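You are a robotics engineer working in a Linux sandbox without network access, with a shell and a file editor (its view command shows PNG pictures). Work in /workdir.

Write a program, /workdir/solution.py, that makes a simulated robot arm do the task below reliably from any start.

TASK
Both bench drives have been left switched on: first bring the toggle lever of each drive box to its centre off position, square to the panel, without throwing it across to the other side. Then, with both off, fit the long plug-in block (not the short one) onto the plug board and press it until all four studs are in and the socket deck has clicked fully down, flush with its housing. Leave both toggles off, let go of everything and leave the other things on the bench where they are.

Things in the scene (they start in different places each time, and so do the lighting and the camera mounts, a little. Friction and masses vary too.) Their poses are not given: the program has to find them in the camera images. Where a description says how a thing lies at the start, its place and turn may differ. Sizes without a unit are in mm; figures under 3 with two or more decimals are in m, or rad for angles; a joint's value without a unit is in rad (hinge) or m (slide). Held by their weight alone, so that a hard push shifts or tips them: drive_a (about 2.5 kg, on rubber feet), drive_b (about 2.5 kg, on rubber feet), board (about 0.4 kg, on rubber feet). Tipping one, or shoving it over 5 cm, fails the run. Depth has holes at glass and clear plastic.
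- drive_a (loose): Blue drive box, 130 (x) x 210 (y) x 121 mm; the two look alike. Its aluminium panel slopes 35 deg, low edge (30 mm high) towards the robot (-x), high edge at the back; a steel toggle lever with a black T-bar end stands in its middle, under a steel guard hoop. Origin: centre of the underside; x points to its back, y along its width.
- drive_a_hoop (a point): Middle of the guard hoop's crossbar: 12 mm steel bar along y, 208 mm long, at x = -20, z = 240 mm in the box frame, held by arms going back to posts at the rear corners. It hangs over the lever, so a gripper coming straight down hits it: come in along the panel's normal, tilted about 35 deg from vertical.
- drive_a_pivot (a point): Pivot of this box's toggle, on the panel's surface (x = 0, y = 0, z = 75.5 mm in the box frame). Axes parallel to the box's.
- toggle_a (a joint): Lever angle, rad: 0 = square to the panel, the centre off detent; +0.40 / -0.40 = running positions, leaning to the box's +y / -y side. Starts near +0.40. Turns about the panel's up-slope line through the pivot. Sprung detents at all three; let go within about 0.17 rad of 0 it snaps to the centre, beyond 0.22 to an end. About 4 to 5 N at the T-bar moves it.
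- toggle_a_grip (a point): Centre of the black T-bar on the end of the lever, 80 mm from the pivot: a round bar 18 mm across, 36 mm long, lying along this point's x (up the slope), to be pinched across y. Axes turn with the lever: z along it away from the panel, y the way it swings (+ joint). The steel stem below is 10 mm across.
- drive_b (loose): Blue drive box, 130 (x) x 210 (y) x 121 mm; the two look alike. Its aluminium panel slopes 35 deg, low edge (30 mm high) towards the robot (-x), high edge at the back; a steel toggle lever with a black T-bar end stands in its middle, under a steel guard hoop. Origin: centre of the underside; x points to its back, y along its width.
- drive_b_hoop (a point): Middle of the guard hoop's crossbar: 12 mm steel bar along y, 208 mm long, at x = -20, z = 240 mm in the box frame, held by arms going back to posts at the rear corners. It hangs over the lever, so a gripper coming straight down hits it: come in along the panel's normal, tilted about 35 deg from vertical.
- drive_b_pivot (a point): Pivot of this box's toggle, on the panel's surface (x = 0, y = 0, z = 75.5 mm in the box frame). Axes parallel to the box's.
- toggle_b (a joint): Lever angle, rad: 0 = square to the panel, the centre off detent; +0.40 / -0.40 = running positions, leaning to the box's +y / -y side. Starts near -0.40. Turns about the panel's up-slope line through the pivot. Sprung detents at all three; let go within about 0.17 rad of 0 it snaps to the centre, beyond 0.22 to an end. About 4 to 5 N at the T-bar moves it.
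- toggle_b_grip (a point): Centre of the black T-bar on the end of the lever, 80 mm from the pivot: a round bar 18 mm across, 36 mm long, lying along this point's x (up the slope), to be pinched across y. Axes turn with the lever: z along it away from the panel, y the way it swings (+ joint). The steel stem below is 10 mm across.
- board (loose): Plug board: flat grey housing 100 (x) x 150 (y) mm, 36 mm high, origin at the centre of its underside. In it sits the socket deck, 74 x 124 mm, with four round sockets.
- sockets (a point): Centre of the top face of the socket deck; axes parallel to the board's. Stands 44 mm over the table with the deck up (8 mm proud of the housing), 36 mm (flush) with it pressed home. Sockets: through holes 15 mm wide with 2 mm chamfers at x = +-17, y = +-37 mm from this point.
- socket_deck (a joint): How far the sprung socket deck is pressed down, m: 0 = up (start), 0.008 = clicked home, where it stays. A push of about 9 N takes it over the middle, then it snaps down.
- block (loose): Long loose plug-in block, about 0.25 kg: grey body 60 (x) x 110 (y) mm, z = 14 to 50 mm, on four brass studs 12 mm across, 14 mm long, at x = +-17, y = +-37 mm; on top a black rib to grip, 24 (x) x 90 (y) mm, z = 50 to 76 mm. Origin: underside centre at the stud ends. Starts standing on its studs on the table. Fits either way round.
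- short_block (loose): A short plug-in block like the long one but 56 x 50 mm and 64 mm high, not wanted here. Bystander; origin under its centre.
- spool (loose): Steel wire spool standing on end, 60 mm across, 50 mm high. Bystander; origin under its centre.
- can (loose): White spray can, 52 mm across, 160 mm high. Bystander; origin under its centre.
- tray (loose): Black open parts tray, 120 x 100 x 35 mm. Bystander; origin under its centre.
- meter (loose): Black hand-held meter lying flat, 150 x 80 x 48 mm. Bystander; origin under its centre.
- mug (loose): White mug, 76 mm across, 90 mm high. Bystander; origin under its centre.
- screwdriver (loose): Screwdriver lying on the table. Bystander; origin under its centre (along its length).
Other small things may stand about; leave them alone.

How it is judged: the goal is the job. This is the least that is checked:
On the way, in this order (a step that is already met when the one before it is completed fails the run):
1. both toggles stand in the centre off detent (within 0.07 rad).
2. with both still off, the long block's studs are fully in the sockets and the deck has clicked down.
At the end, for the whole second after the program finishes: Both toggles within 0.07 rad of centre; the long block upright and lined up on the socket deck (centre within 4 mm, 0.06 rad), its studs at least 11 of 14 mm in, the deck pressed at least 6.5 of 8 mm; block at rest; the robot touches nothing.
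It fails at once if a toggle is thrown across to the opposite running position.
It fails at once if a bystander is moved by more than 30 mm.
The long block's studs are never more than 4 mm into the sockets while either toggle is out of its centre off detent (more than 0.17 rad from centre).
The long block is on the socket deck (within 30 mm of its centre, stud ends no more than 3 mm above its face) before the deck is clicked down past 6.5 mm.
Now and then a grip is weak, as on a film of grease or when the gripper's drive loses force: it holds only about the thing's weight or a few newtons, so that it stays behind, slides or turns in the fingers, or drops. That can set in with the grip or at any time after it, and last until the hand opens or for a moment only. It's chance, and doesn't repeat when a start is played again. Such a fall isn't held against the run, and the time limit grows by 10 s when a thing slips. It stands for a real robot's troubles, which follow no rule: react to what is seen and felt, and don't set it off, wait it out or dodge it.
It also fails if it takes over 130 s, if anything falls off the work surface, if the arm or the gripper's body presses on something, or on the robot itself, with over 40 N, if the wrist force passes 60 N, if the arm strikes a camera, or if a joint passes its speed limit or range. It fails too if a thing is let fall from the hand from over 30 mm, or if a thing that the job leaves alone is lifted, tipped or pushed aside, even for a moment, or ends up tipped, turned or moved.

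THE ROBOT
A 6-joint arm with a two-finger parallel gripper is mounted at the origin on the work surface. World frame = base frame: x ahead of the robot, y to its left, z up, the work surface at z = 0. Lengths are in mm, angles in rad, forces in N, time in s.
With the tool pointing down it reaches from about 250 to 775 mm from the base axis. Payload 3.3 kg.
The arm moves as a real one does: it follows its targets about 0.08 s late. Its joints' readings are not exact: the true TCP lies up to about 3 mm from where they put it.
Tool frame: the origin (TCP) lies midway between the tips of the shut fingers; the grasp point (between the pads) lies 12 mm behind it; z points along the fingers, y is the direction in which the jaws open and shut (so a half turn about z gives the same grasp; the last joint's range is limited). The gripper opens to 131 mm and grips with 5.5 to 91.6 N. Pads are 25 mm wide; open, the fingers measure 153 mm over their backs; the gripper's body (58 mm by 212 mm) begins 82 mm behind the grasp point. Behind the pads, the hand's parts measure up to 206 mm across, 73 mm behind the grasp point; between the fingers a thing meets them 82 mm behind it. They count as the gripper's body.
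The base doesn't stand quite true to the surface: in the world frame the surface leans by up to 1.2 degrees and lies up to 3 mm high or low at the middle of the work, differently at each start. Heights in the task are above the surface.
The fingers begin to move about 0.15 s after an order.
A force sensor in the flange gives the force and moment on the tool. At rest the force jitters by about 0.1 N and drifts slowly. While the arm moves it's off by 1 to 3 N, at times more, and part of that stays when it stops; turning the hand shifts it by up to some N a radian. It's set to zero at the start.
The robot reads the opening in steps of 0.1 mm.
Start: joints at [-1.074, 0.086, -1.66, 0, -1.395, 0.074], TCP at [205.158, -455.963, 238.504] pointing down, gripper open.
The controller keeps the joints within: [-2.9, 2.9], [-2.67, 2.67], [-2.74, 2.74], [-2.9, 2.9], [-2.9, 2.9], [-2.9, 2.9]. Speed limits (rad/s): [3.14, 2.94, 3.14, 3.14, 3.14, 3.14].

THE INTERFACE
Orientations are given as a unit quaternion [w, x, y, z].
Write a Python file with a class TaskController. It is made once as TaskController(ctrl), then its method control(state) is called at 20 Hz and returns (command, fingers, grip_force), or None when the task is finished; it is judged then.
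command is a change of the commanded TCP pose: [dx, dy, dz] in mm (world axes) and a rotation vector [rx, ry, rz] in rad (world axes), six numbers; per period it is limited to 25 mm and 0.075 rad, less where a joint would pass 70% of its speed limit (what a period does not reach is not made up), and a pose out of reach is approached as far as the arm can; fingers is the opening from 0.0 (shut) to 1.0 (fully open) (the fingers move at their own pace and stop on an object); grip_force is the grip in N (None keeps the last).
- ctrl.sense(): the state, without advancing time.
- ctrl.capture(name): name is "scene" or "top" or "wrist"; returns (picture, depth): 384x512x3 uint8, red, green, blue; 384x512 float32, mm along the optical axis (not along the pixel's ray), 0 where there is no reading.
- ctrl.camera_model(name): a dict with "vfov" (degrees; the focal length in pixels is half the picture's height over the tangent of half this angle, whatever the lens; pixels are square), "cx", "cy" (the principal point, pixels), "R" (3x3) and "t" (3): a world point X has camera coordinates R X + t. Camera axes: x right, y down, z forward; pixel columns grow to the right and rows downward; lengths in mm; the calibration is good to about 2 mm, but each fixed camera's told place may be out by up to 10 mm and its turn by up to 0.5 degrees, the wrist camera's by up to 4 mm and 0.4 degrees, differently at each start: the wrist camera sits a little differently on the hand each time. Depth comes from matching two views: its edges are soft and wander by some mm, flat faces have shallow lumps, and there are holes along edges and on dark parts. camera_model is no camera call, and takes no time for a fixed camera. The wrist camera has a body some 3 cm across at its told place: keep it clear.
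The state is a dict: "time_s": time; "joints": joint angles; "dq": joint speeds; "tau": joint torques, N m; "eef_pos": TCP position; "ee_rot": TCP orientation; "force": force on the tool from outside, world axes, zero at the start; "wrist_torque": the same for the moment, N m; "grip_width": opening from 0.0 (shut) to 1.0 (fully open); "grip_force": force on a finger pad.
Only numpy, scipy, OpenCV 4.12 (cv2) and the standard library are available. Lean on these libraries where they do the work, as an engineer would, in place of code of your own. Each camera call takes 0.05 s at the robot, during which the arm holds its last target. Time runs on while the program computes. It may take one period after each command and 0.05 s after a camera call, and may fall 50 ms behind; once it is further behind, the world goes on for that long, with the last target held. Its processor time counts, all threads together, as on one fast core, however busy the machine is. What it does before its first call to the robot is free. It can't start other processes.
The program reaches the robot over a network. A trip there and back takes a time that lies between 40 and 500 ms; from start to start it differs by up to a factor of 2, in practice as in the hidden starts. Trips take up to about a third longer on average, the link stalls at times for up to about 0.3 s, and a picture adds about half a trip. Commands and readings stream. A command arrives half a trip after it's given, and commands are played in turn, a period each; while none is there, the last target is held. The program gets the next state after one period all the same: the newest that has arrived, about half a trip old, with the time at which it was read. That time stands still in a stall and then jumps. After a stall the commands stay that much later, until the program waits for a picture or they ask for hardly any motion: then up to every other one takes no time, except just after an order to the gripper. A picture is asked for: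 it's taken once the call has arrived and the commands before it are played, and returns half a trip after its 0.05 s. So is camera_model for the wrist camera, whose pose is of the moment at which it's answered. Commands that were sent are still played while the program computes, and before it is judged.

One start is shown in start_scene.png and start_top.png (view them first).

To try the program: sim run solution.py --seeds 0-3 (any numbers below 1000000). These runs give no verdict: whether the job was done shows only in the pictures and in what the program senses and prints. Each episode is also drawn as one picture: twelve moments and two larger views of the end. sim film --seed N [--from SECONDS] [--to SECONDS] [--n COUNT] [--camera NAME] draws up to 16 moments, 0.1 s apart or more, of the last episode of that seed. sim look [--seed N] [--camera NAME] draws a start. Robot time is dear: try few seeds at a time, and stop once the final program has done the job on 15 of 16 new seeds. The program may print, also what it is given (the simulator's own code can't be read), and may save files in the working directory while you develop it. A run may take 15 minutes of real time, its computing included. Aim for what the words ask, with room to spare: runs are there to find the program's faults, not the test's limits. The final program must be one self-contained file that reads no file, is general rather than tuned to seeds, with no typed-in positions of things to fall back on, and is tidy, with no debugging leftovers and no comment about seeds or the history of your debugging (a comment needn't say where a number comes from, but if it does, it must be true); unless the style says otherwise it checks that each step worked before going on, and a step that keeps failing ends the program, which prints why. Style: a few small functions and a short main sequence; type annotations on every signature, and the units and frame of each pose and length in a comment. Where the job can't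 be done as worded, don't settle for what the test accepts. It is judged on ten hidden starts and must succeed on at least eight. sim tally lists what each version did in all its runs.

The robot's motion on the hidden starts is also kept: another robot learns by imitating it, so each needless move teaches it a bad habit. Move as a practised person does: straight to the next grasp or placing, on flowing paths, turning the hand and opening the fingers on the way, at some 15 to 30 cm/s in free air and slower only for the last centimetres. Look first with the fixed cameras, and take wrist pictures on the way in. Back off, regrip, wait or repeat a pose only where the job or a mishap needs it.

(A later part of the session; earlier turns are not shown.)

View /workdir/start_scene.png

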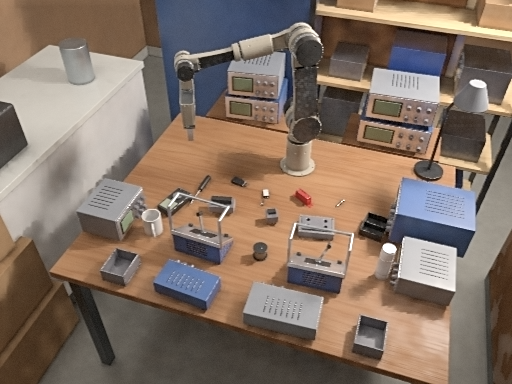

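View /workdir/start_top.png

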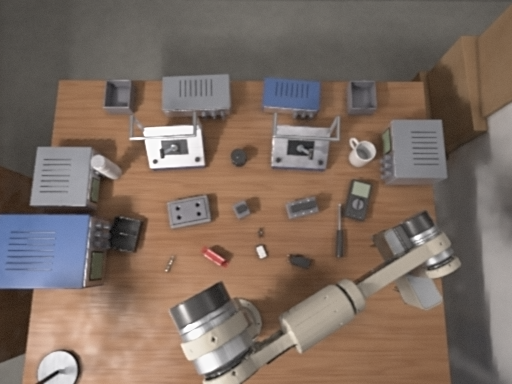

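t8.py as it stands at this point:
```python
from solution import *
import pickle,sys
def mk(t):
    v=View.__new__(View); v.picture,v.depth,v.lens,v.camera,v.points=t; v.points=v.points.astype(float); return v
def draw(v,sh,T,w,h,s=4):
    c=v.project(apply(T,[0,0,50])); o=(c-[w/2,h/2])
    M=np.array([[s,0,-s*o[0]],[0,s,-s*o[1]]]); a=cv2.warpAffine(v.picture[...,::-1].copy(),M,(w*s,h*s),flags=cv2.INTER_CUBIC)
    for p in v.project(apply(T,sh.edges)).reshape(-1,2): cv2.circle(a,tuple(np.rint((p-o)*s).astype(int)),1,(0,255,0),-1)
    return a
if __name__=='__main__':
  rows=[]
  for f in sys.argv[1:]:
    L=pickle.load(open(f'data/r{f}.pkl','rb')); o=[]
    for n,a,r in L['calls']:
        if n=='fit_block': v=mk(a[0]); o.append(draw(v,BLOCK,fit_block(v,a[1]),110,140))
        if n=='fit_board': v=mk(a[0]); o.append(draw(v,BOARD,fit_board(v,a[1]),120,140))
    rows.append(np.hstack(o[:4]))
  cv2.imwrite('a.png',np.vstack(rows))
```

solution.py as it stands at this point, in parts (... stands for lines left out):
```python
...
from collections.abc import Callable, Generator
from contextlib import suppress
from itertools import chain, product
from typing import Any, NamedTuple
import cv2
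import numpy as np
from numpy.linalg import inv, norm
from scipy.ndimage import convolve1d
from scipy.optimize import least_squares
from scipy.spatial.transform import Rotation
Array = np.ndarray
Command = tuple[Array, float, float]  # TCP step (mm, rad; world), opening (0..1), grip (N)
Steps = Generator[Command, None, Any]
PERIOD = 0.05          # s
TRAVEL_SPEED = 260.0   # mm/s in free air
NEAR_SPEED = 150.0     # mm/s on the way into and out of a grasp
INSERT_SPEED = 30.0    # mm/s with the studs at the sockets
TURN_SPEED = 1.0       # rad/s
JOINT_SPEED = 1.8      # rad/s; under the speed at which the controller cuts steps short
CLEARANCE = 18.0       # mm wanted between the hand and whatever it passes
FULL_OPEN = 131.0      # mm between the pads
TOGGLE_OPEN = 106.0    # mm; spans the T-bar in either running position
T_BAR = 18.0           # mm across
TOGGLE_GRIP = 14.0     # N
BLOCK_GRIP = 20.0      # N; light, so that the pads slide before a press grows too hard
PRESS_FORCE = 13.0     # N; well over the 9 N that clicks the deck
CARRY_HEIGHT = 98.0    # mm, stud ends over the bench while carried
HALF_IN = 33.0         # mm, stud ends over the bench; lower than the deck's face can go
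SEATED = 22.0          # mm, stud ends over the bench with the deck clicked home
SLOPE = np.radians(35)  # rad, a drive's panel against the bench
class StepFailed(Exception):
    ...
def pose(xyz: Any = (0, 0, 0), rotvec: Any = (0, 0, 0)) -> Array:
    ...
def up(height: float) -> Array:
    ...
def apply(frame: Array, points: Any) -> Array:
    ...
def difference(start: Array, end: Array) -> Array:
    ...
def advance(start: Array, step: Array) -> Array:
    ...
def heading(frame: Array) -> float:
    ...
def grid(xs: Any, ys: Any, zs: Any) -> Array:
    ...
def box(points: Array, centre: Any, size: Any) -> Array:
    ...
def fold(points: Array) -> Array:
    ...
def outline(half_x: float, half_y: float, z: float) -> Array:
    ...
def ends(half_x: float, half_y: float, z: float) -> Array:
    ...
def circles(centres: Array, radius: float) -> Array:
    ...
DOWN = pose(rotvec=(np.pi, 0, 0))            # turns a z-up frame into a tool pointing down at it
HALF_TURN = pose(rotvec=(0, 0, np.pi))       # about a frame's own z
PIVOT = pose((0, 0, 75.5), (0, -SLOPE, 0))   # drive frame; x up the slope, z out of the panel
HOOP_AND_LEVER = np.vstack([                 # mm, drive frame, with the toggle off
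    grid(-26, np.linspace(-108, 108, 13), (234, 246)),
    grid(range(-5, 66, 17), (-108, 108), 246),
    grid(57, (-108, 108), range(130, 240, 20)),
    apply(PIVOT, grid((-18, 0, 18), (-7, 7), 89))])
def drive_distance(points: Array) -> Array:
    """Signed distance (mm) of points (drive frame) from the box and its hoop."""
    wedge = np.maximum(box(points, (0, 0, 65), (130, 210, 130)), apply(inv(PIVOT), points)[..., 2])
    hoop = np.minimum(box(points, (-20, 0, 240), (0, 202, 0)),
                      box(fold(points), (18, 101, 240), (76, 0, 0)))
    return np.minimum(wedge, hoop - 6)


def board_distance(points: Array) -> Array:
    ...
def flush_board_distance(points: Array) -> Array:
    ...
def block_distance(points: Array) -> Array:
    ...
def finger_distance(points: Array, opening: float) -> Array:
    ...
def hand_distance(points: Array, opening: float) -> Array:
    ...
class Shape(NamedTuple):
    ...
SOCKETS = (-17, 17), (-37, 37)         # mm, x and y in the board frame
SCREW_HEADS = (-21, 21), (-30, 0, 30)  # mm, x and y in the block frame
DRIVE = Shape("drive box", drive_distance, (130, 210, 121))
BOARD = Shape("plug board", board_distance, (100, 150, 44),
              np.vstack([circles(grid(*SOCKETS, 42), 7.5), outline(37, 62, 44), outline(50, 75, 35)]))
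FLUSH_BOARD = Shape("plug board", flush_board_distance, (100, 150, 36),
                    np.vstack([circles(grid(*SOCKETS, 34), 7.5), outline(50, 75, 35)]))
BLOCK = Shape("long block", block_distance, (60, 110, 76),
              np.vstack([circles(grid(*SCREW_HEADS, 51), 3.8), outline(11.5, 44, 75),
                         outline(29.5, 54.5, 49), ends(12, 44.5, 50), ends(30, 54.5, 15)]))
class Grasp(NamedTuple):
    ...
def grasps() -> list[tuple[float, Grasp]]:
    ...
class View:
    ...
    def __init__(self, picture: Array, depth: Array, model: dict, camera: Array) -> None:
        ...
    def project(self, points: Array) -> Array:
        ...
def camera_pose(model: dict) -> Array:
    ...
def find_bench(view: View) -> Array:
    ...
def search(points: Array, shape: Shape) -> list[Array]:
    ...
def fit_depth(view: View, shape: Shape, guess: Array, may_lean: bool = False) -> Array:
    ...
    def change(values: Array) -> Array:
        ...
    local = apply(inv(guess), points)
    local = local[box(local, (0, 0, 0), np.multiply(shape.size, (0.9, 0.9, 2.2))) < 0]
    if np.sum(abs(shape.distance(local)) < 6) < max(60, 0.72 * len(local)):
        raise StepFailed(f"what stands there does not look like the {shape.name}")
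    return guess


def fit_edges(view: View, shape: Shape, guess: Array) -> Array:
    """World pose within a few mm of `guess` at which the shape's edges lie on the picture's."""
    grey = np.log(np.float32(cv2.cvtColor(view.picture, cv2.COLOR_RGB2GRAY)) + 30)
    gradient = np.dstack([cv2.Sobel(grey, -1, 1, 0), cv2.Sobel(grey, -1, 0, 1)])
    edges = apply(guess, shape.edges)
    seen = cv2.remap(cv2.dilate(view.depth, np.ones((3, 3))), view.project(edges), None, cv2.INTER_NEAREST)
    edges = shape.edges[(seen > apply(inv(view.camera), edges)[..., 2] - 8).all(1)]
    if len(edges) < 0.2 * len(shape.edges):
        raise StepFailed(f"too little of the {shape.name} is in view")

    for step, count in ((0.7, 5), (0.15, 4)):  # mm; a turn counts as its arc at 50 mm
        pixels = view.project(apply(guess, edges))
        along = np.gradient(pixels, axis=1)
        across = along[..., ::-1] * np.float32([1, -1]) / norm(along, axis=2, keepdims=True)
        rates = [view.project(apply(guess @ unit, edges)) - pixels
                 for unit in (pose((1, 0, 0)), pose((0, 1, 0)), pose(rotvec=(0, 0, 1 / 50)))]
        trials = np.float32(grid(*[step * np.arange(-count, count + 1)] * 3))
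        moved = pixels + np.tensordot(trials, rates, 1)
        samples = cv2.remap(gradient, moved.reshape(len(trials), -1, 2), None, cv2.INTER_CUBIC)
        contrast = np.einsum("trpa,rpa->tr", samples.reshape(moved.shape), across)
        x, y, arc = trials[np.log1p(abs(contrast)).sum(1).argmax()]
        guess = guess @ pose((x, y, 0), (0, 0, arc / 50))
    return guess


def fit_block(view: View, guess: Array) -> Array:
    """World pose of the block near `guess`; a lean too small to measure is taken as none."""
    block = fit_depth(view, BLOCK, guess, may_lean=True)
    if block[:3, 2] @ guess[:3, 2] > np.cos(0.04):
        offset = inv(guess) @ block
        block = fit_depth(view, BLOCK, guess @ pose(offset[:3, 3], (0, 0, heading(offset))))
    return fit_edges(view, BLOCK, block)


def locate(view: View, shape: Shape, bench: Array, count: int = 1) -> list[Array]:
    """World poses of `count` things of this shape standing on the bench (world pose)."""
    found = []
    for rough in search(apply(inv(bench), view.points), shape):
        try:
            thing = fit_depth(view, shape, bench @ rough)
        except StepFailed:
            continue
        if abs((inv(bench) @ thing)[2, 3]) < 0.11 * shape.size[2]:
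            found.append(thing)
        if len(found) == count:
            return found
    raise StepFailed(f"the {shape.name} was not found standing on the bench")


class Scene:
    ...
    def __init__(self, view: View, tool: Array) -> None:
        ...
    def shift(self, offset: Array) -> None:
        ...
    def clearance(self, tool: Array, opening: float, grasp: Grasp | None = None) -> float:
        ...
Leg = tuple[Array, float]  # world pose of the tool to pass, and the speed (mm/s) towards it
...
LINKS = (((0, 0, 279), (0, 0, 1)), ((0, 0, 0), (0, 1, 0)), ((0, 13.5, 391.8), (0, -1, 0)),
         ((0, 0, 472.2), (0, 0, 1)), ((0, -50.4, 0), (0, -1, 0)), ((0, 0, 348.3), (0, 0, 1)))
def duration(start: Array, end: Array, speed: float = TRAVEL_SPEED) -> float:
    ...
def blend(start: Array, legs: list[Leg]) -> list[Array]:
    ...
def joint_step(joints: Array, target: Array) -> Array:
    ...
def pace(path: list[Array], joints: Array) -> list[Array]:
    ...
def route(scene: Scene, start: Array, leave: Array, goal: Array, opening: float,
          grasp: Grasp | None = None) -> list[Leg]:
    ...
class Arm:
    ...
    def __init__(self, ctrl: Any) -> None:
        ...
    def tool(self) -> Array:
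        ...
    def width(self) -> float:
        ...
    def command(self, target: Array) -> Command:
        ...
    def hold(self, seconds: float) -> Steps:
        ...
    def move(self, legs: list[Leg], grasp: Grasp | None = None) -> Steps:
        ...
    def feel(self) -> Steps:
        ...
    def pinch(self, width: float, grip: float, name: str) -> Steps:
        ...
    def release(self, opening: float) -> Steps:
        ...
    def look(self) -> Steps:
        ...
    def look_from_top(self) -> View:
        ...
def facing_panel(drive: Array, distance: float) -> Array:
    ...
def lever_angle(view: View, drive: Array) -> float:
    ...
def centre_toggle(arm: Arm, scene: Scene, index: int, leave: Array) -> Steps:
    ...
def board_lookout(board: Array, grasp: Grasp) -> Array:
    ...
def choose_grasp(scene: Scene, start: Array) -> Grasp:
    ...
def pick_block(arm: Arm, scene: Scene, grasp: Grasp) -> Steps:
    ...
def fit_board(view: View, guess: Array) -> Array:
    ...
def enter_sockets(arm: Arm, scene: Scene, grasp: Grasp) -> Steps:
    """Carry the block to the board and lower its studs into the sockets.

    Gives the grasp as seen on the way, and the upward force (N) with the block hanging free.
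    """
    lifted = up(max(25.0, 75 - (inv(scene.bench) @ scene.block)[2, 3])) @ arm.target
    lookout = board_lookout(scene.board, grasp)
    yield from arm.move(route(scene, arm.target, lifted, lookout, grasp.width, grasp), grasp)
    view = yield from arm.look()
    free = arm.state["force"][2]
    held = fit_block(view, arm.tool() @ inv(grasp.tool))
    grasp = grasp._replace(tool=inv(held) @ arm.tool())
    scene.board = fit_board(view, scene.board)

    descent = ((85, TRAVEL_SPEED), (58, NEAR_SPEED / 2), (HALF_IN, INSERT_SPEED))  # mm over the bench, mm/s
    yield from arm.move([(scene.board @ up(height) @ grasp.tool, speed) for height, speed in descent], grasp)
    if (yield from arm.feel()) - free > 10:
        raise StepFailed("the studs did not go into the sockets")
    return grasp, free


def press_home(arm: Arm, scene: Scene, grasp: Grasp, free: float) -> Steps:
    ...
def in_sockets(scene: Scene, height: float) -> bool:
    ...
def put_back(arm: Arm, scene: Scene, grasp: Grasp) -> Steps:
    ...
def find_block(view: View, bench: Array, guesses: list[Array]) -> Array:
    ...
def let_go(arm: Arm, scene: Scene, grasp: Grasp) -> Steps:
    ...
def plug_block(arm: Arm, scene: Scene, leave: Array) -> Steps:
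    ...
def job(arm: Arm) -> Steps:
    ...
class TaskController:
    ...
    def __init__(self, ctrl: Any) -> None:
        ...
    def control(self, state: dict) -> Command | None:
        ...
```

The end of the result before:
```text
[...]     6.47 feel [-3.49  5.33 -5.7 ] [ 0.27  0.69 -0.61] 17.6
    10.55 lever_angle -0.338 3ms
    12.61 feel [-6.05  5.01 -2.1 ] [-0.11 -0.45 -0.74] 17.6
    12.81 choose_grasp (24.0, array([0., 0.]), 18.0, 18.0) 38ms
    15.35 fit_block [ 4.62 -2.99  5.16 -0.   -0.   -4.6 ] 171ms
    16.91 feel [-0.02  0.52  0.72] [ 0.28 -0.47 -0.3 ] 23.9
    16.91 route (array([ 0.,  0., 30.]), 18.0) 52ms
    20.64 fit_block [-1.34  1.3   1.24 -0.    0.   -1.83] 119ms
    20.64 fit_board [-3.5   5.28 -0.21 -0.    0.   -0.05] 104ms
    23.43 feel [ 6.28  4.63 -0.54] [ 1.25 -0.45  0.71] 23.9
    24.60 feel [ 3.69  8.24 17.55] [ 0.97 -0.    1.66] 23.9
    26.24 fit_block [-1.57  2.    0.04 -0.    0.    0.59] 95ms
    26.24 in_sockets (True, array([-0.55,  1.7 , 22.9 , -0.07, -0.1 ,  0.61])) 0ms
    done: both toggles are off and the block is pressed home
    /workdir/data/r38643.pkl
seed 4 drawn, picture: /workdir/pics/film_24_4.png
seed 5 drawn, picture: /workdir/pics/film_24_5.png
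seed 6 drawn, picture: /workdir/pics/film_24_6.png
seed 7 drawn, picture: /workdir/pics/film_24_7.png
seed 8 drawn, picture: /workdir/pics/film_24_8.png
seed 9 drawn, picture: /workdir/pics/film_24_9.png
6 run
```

```bash
cd /workdir; python3 t8.py 38643 84618 94374; cat > t9.py <<'E'
from t8 import *
import glob
np.set_printoptions(precision=1,suppress=True,linewidth=200)
for f in sorted(glob.glob('data/r*.pkl')):
    L=pickle.load(open(f,'rb'))
    for n,a,r in L['calls']:
        if n=='lever_angle':
            v=mk(a[0]);D=a[1];p=apply(inv(D),v.points); p=p[(abs(p[:,1])<125)&(abs(p[:,0])<85)]
            b=p[(p[:,2]>232)&(p[:,0]>0)&(p[:,0]<40)]; q=apply(inv(PIVOT),p); t=q[(abs(q[:,2]-80)<12)&(abs(q[:,0])<30)&(abs(q[:,1])<50)]; pa=q[(abs(q[:,2])<3)&(abs(q[:,0])<40)]
            print(f,'arms',np.median(b[b[:,1]>0],0)[1:],np.median(b[b[:,1]<0],0)[1:],'panel',np.percentile(pa[:,1],[1,99]),'T',np.median(t,0),len(t),'refit',(inv(D)@fit_depth(v,DRIVE,D,True))[:3,3])
E
python3 t9.py
```

View /workdir/a.png

```text
data/r20275.pkl arms [102.8 246.3] [-99.  244.3] panel [-97.5 104.1] T [ 2.7 34.5 81.2] 262 refit [0.2 2.1 0.1]
data/r20275.pkl arms [ 97.9 245.2] [-104.2  244.1] panel [-103.4   98.1] T [  2.6 -31.7  81.5] 273 refit [-1.2 -4.2 -0.4]
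data/r23057.pkl arms [ 98.2 245.4] [-103.5  243.9] panel [-102.    98.5] T [  1.9 -31.4  81.1] 266 refit [-0.5 -2.9 -0.2]
data/r23057.pkl arms [103.5 244.7] [-97.8 244.2] panel [-98.1 103.6] T [ 2.8 33.6 81.3] 258 refit [-1.2  1.7 -0.3]
data/r32646.pkl arms [102.5 244.8] [-98.  244.5] panel [-97.8 102.6] T [ 4.  32.1 81.3] 263 refit [-0.2  0.4 -0. ]
data/r32646.pkl arms [102.6 244.2] [-98.2 244.7] panel [-98.7 101.5] T [  2.8 -28.3  81.3] 278 refit [-1.  -0.6 -0.2]
data/r38643.pkl arms [102.6 246.4] [-98.9 244.4] panel [-97.2 102.9] T [ 4.7 32.9 81.1] 279 refit [0.7 3.  0.2]
data/r38643.pkl arms [103.4 245.1] [-98.1 244.3] panel [-97.5 103.1] T [  2.3 -26.5  81.2] 279 refit [-0.3  0.8 -0. ]
data/r39022.pkl arms [ 99.2 245.6] [-102.   243.8] panel [-99.7 100.9] T [  2.2 -30.1  81. ] 269 refit [-0.3  2.1 -0.2]
data/r39022.pkl arms [103.3 245.4] [-97.7 243.7] panel [-96.6 104.4] T [ 2.3 34.  81.4] 274 refit [-0.5  2.6 -0.1]
data/r57306.pkl arms [ 97.9 245.8] [-103.   242.5] panel [-99.6 100.1] T [ 2.5 30.2 81. ] 259 refit [-2.   1.7 -0.9]
data/r57306.pkl arms [ 97.3 245.5] [-103.5  242.3] panel [-101.3   99.4] T [  0.2 -30.2  80.9] 272 refit [-1.7 -1.5 -0.8]
data/r57788.pkl arms [100.1 245.8] [-101.5  244.1] panel [-100.   101.4] T [  2.5 -28.4  81.1] 268 refit [ 0.1  1.4 -0.1]
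data/r57788.pkl arms [103.4 245.6] [-97.8 244. ] panel [-96.6 104.3] T [ 2.8 34.9 81.2] 276 refit [-0.6  2.3 -0.1]
data/r83740.pkl arms [103.  246.2] [-98.4 243.3] panel [-95.8 105.3] T [  1.6 -25.4  80.8] 268 refit [ 0.   3.6 -0. ]
data/r83740.pkl arms [ 98.8 245.4] [-102.5  243.2] panel [-100.9  100.5] T [ 2.7 30.2 81.3] 270 refit [-1.4 -1.  -0.4]
data/r84618.pkl arms [102.9 245.3] [-97.9 244. ] panel [-96.7 104.1] T [ 2.8 33.6 81.2] 283 refit [-0.5  2.2 -0.1]
data/r84618.pkl arms [103.1 244.9] [-97.8 244.2] panel [-97.2 103.5] T [  2.9 -26.6  81.3] 290 refit [-1.3  1.2 -0.3]
data/r94374.pkl arms [103.9 244.8] [-98.  244.1] panel [-96.7 104. ] T [ 2.8 33.2 81.7] 254 refit [-1.8  4.  -0.4]
data/r94374.pkl arms [ 97.4 244.6] [-104.2  243.3] panel [-102.8   98.2] T [  1.4 -32.6  81.4] 275 refit [-2.2 -4.2 -0.4]
```

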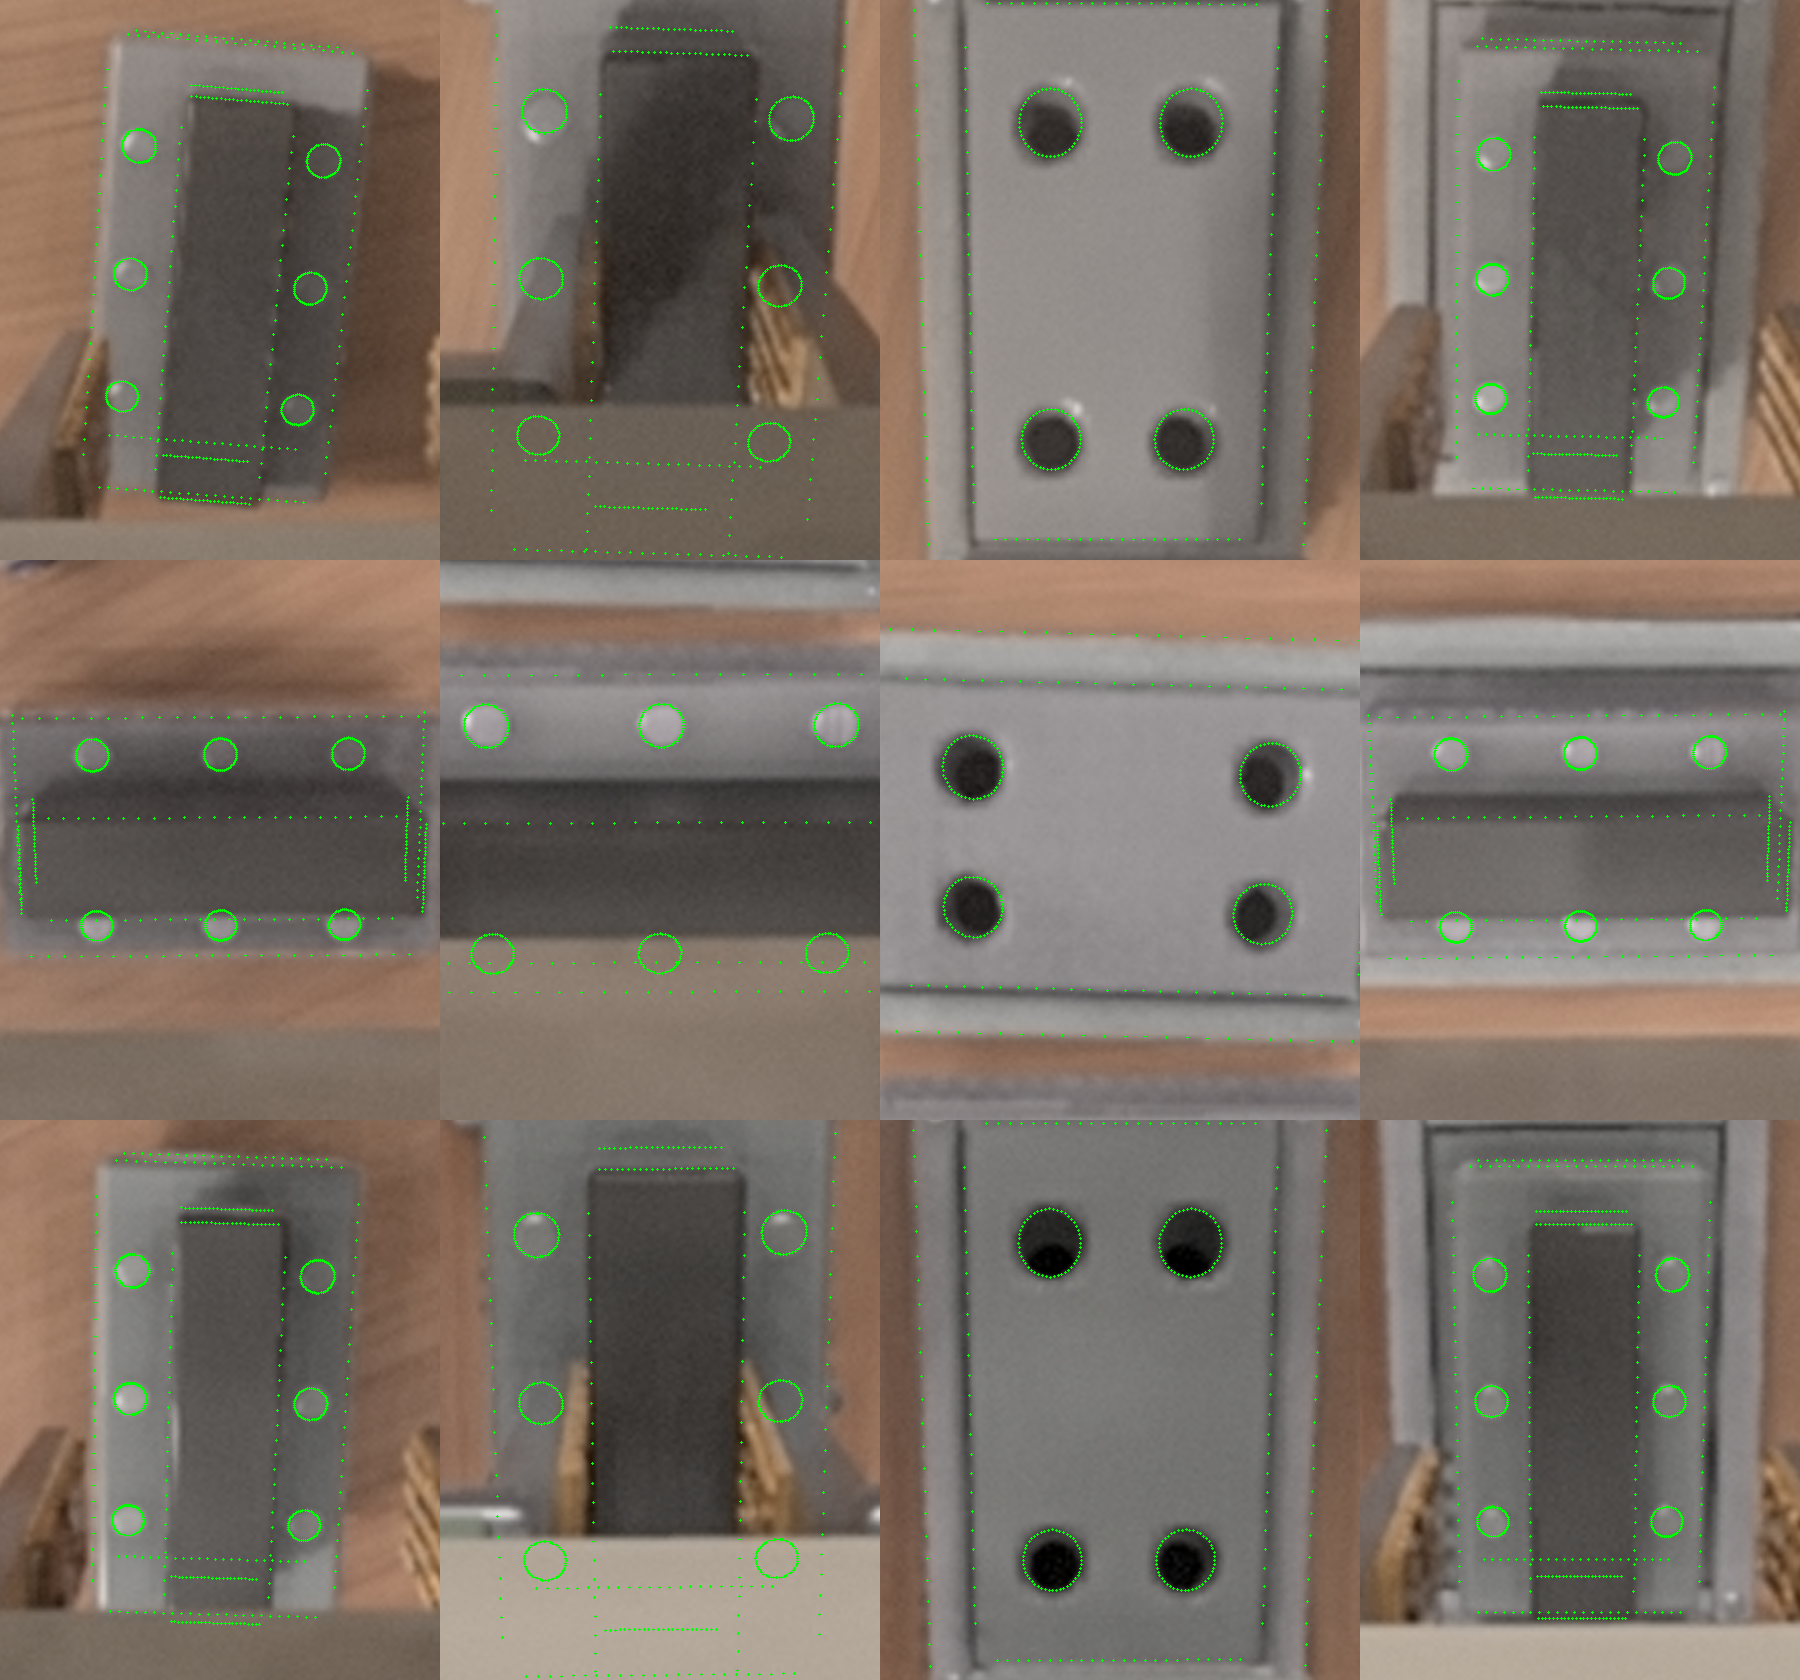

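```bash
cd /workdir; python3 - <<'E'
s=open('solution.py').read()
s=s.replace("    return np.minimum(wedge, hoop - 6)","    return np.minimum(wedge, hoop - 3.5)  # soft depth makes the bars look thinner than they are")
s=s.replace("def fit_edges(view: View, shape: Shape, guess: Array) -> Array:","def fit_edges(view: View, shape: Shape, guess: Array, may_turn: bool = True) -> Array:")
s=s.replace("        trials = np.float32(grid(*[step * np.arange(-count, count + 1)] * 3))","        shifts = step * np.arange(-count, count + 1)\n        trials = np.float32(grid(shifts, shifts, shifts if may_turn else 0))")
a=s.index("def fit_block"); b=s.index("def locate")
s=s[:a]+'''def fit_block(view: View, guess: Array, held: bool = False) -> Array:
    """World pose of the block near `guess`; a lean too small to measure is taken as none."""
    block = fit_depth(view, BLOCK, guess, may_lean=True)
    if block[:3, 2] @ guess[:3, 2] > np.cos(0.04):
        offset = inv(guess) @ block
        block = fit_depth(view, BLOCK, guess @ pose(offset[:3, 3], (0, 0, heading(offset))))
    if held:  # the jaws keep it square
        block = block @ pose(rotvec=(0, 0, -heading(inv(guess) @ block)))
    return fit_edges(view, BLOCK, block, may_turn=not held)


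'''+s[b:]
s=s.replace("held = fit_block(view, arm.tool() @ inv(grasp.tool))","block = fit_block(view, arm.tool() @ inv(grasp.tool), held=True)").replace("tool=inv(held) @","tool=inv(block) @")
open('solution.py','w').write(s)
E
sed -i 's/D=a\[1\];/D=fit_depth(v,DRIVE,fit_depth(v,DRIVE,a[1]@pose((12,-14,5),(0,0,.04))));/' t9.py; python3 t9.py | cut -c1-125
cat > inj.py <<'E'
_I={'ph':None,'n':0,'done':False}
_es=enter_sockets
def enter_sockets(arm,scene,grasp):
    if _I['ph'] is None: _I['ph']='carry'; _I['n']=0
    return (yield from _es(arm,scene,grasp))
_fb=fit_board
def fit_board(*a):
    if _I['ph']=='carry': _I['ph']='down'; _I['n']=0
    return _fb(*a)
def HOOK(arm,c):
    k=int(abs(arm.ctrl.camera_model('top')['t'][0])*1000)%100000
    ph,n=PLAN[k]; _I['n']+=1
    if _I['ph']==ph and n<=_I['n']<n+5:
        if _I['n']==n: print(_t(),'INJECT',ph,n)
        return c[0],30/131,c[2]
    return c
PLAN={57788:('carry',3),32646:('carry',25),23057:('down',8),57306:('down',18),20275:('carry',38)}
E
cat solution.py devtail.py inj.py > devinj.py; sim run devinj.py --seeds 0-3 | grep -v "route (array(\[ *-\?0\., *-\?0\., *-\?0\.\])\|lever"
```

```text
data/r20275.pkl arms [101.5 245.3] [-100.3  243.3] panel [-98.5 102.7] T [ 1.8 33.3 80.7] 262 refit [2.6 2.8 0.9]
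data/r20275.pkl arms [101.4 244.4] [-100.6  243.4] panel [-99.8 101.7] T [  2.2 -28.1  80.9] 272 refit [2.1 1.6 0.7]
data/r23057.pkl arms [101.1 244.3] [-100.6  242.8] panel [-99.1 101.2] T [  0.9 -28.6  80.5] 266 refit [1.5 2.  0.5]
data/r23057.pkl arms [100.9 243.7] [-100.4  243.2] panel [-100.5  100.9] T [ 2.1 31.  80.7] 258 refit [0.7 0.3 0.2]
data/r32646.pkl arms [100.6 243.9] [-99.9 243.5] panel [-99.5 100.6] T [ 3.1 30.1 80.6] 263 refit [2.  0.1 0.5]
data/r32646.pkl arms [100.4 243.1] [-100.5  243.7] panel [-100.9   98.9] T [  1.9 -30.5  80.7] 278 refit [ 1.  -0.9  0.3]
data/r38643.pkl arms [101.2 245.3] [-100.3  243.2] panel [-98.4 101.4] T [ 3.5 31.4 80.5] 279 refit [3.6 2.7 1.2]
data/r38643.pkl arms [101.  244.2] [-100.5  243.4] panel [-99.8 100.7] T [  1.5 -28.9  80.6] 279 refit [1.5 1.  0.4]
data/r39022.pkl arms [101.  244.8] [-100.2  243. ] panel [-97.9 102.5] T [  1.5 -28.4  80.5] 269 refit [1.8 3.2 0.5]
data/r39022.pkl arms [101.1 244.5] [-99.9 242.8] panel [-98.8 102. ] T [ 1.5 31.7 80.8] 274 refit [1.4 2.1 0.4]
data/r57306.pkl arms [101.  245.2] [-99.9 241.9] panel [-96.3 103. ] T [ 2.2 33.2 80.5] 259 refit [1.5 4.8 0.5]
data/r57306.pkl arms [101.2 245.2] [-99.7 242. ] panel [-97.4 103.1] T [  0.6 -26.3  80.4] 272 refit [1.2 4.1 0.4]
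data/r57788.pkl arms [101.3 244.6] [-100.2  242.9] panel [-98.6 102.6] T [  1.4 -27.1  80.4] 268 refit [2.3 2.6 0.7]
data/r57788.pkl arms [101.3 244.7] [-100.   243.1] panel [-98.5 101.9] T [ 1.9 32.7 80.7] 276 refit [1.2 1.9 0.4]
data/r83740.pkl arms [101.3 245.3] [-100.1  242.4] panel [-97.5 103.4] T [  0.8 -27.3  80.2] 267 refit [2.  4.2 0.6]
data/r83740.pkl arms [101.2 244.6] [-100.1  242.3] panel [-98.3 102.8] T [ 1.9 32.3 80.9] 270 refit [0.7 3.2 0.2]
data/r84618.pkl arms [100.7 244.4] [-100.2  243.1] panel [-98.9 101.6] T [ 2.2 31.3 80.6] 283 refit [1.6 1.8 0.5]
data/r84618.pkl arms [100.7 243.8] [-100.2  243.1] panel [-99.4 100.8] T [  1.9 -29.1  80.7] 290 refit [1.1 0.7 0.3]
data/r94374.pkl arms [101.1 243.6] [-100.7  242.9] panel [-99.3 101. ] T [ 1.6 30.4 81.1] 254 refit [0.2 1.  0.1]
data/r94374.pkl arms [101.1 243.7] [-100.6  242.3] panel [-99.1 101.6] T [  0.8 -29.2  80.8] 274 refit [-0.6  1.7 -0.2]
seed 0: ran (31.74 s, 0.34 s of it while the program computed)
  peaks (forces smoothed over 0.04 s; joint_speed as a share of its limit): {'wrist_N': 32.72, 'joint_speed': 0.42}
  printed:
    5.75 feel [-6.22 -0.84 -0.86] [ 0.21 -0.29 -0.7 ] 17.6
    11.63 feel [-6.42 -1.79 -1.54] [0.7  0.8  0.92] 17.6
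    11.82 choose_grasp (24.0, array([0., 0.]), 18.0, 18.0) 42ms
    14.88 fit_block [ 4.39  5.21  4.49 -0.   -0.    1.14] 139ms
    16.31 feel [-3.21 -0.62 -1.69] [-0.65 -0.14 -0.99] 23.9
    16.31 in_sockets (False, array([  64.71, -360.13,    0.41,   -0.  ,    0.  ,   54.44])) 0ms
    16.40 INJECT carry 3
    block: the block slipped out of the fingers
    18.69 fit_block [ 2.65  7.58 -1.06  0.   -0.   -3.75] 159ms
    18.69 in_sockets (False, array([  64.55, -360.48,   -0.3 ,    0.  ,   -0.  ,   54.99])) 0ms
    18.69 choose_grasp (24.0, array([0., 0.]), 18.0, 18.0) 39ms
    19.81 fit_block [-0.2  -0.88  0.73  0.   -0.   -0.43] 154ms
    21.38 feel [-3.17  0.14 -0.61] [-0.09 -0.46 -0.01] 23.9
    21.38 in_sockets (False, array([  64.55, -360.48,   -0.3 ,    0.  ,   -0.  ,   54.56])) 2ms
    24.98 fit_block [-1.92  0.4   0.13 -0.    0.    0.  ] 91ms
    24.98 fit_board [-1.98 -1.88 -2.5  -0.   -0.    0.01] 125ms
    27.76 feel [ 1.25  1.88 -1.51] [ 0.14 -0.12  0.39] 23.9
    28.78 feel [-2.66  0.73 32.56] [ 0.45 -0.16  2.06] 23.9
    30.15 fit_block [-0.34  0.66  0.3   0.   -0.   -0.13] 146ms
    30.15 in_sockets (True, array([ 0.12,  0.46, 23.56, -0.02, -0.03, -0.15])) 4ms
    done: both toggles are off and the block is pressed home
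    /workdir/data/r57788.pkl
seed 1: ran (41.33 s, 0.2 s of it while the program computed)
  peaks (forces smoothed over 0.04 s; joint_speed as a share of its limit): {'wrist_N': 37.32, 'joint_speed': 0.55}
  printed:
    6.48 feel [-0.51  2.13 -3.35] [ 0.44  0.04 -0.35] 17.6
    13.22 feel [-2.05  0.69  3.79] [-0.14 -0.96 -0.66] 17.6
    13.42 choose_grasp (24.0, array([0., 0.]), 18.0, 18.0) 58ms
    17.55 fit_block [-2.98  0.99  6.18  0.   -0.    0.91] 152ms
    19.14 feel [ 0.35  4.28 -1.1 ] [-0.24 -0.2  -0.48] 23.9
    19.14 in_sockets (False, array([  81.48, -620.36,    1.42,   -0.  ,   -0.  ,  -45.91])) 0ms
    20.34 INJECT carry 25
    block: the block slipped out of the fingers
    23.73 fit_block [ -1.41  -0.21 -11.69  -0.04   4.55  -2.39] 79ms
    23.73 in_sockets (False, array([ 116.48, -455.87,  -11.23,    0.84,    4.5 ,  -24.63])) 0ms
    23.73 choose_grasp (24.0, array([0., 0.]), 18.0, 18.0) 27ms
    25.51 fit_block [ 1.58  6.52  4.76 -0.32 -2.41  2.97] 114ms
    27.10 feel [-1.57  5.37  7.59] [ 1.35 -0.63  1.58] 34.4
    block: the fingers stopped 34.4 mm apart, not on the block's rib
    29.38 fit_block [-4.7  -8.18 -4.06  0.    0.    1.01] 139ms
    29.38 in_sockets (False, array([ 110.53, -462.1 ,  -13.5 ,    0.21,    1.98,  -20.67])) 0ms
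    29.38 choose_grasp (24.0, array([0., 0.]), 18.0, 18.0) 43ms
    30.57 fit_block [ 2.42 -2.19 -0.13  0.   -0.   -0.22] 135ms
    32.32 feel [-1.22  5.29 -0.47] [-0.47 -0.36 -0.15] 41.8
    block: the fingers stopped 41.8 mm apart, not on the block's rib
    34.60 fit_block [-4.3  -1.46 -1.32  0.06  2.36  3.28] 87ms
    34.60 in_sockets (False, array([ 105.47, -462.17,  -14.83,    0.8 ,    4.33,  -17.62])) 0ms
    34.60 choose_grasp (24.0, array([0., 0.]), 18.0, 18.0) 24ms
    35.77 fit_block [-5.29  0.62  1.91 -0.   -0.   -1.49] 91ms
    37.52 feel [-4.76  5.56 17.91] [ 2.86 -1.63  2.56] 36.1
    block: the fingers stopped 36.1 mm apart, not on the block's rib
    39.79 fit_block [-1.51  0.42 -3.57 -0.    0.   -1.83] 91ms
    39.79 in_sockets (False, array([ 107.42, -462.41,  -15.68,    0.74,    3.91,  -21.  ])) 0ms
    stopped: the block could not be seated
    /workdir/data/r32646.pkl
seed 2: stopped at 24.55 s: the force at the wrist passed 60 N (24.55 s, 0.37 s of it while the program computed)
  peaks (forces smoothed over 0.04 s; joint_speed as a share of its limit): {'wrist_N': 63.42, 'joint_speed': 0.57}
  printed:
    5.87 feel [-3.03  2.67  2.4 ] [ 1.05 -1.04  0.48] 17.6
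    11.78 feel [-0.96  0.2   0.75] [1.41 1.55 0.79] 17.6
    11.98 choose_grasp (24.0, array([0., 0.]), 18.0, 18.0) 51ms
    15.47 fit_block [-1.88 -0.04  1.26  0.   -0.    0.84] 179ms
    17.04 feel [-0.84  0.47  1.13] [-0.37 -0.42 -0.48] 23.9
    17.04 in_sockets (False, array([ -53.72, -389.23,    0.93,   -0.  ,   -0.  ,  -64.45])) 0ms
    20.07 fit_block [ 1.71  1.59  1.01 -0.    0.   -0.  ] 75ms
    20.07 fit_board [ 5.13  1.21  0.64 -0.   -0.   -1.19] 99ms
    20.48 INJECT down 8
    block: the block slipped out of the fingers
    22.82 fit_block [ 59.14   1.25  15.99 -21.09 -44.7   23.92] 87ms
    22.82 in_sockets (False, array([188.57, -13.53,  15.55,   5.46, -53.61,  81.81])) 0ms
    22.82 choose_grasp (90.0, array([0., 0.]), 6.7, 18.0) 28ms
    22.82 route (array([-27.87, -11.1 ,   0.  ]), 18.0) 51ms
seed 3: ran (27.41 s, 0.36 s of it while the program computed)
  peaks (forces smoothed over 0.04 s; joint_speed as a share of its limit): {'wrist_N': 48.53, 'joint_speed': 0.57}
  printed:
    5.68 feel [-0.36  2.31 -3.97] [ 0.28  0.87 -0.33] 17.7
    11.50 feel [-3.82  1.98 -0.47] [ 0.44 -0.79  0.44] 17.7
    11.70 choose_grasp (24.0, array([0., 0.]), 18.0, 18.0) 31ms
    15.39 fit_block [-0.15 10.41  0.66 -0.   -0.    1.09] 147ms
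    17.06 feel [-2.3  -1.66  1.12] [-0.29 -0.37 -0.35] 23.9
    17.06 in_sockets (False, array([ -36.11, -346.41,   -0.16,   -0.  ,   -0.  ,    0.18])) 0ms
    19.71 fit_block [ 1.64  0.72  1.21 -0.   -0.   -0.  ] 74ms
    19.71 fit_board [ 1.32 -5.73  1.72 -0.   -0.   -1.24] 91ms
    20.62 INJECT down 18
    block: the block slipped out of the fingers
    23.07 fit_block [-9.59 -6.67 -2.95  5.75 -9.34 -9.99] 107ms
    23.07 in_sockets (False, array([ -5.97, -48.08,  -4.03,  -1.66, -12.02, -88.6 ])) 0ms
    23.07 choose_grasp (90.0, array([0., 0.]), 17.8, 18.0) 39ms
    block: what stands there does not look like the long block
    25.84 fit_block [ 14.36  43.14   1.2    0.    -0.   -24.5 ] 127ms
    25.84 in_sockets (True, array([  1.16,   1.03,  22.12,   0.  ,  -0.  , 179.76])) 0ms
    done: both toggles are off and the block is pressed home
    /workdir/data/r57306.pkl
seed 0 drawn, picture: /workdir/pics/film_28_0.png
seed 1 drawn, picture: /workdir/pics/film_28_1.png
seed 2 drawn, picture: /workdir/pics/film_28_2.png
seed 3 drawn, picture: /workdir/pics/film_28_3.png
4 run
```

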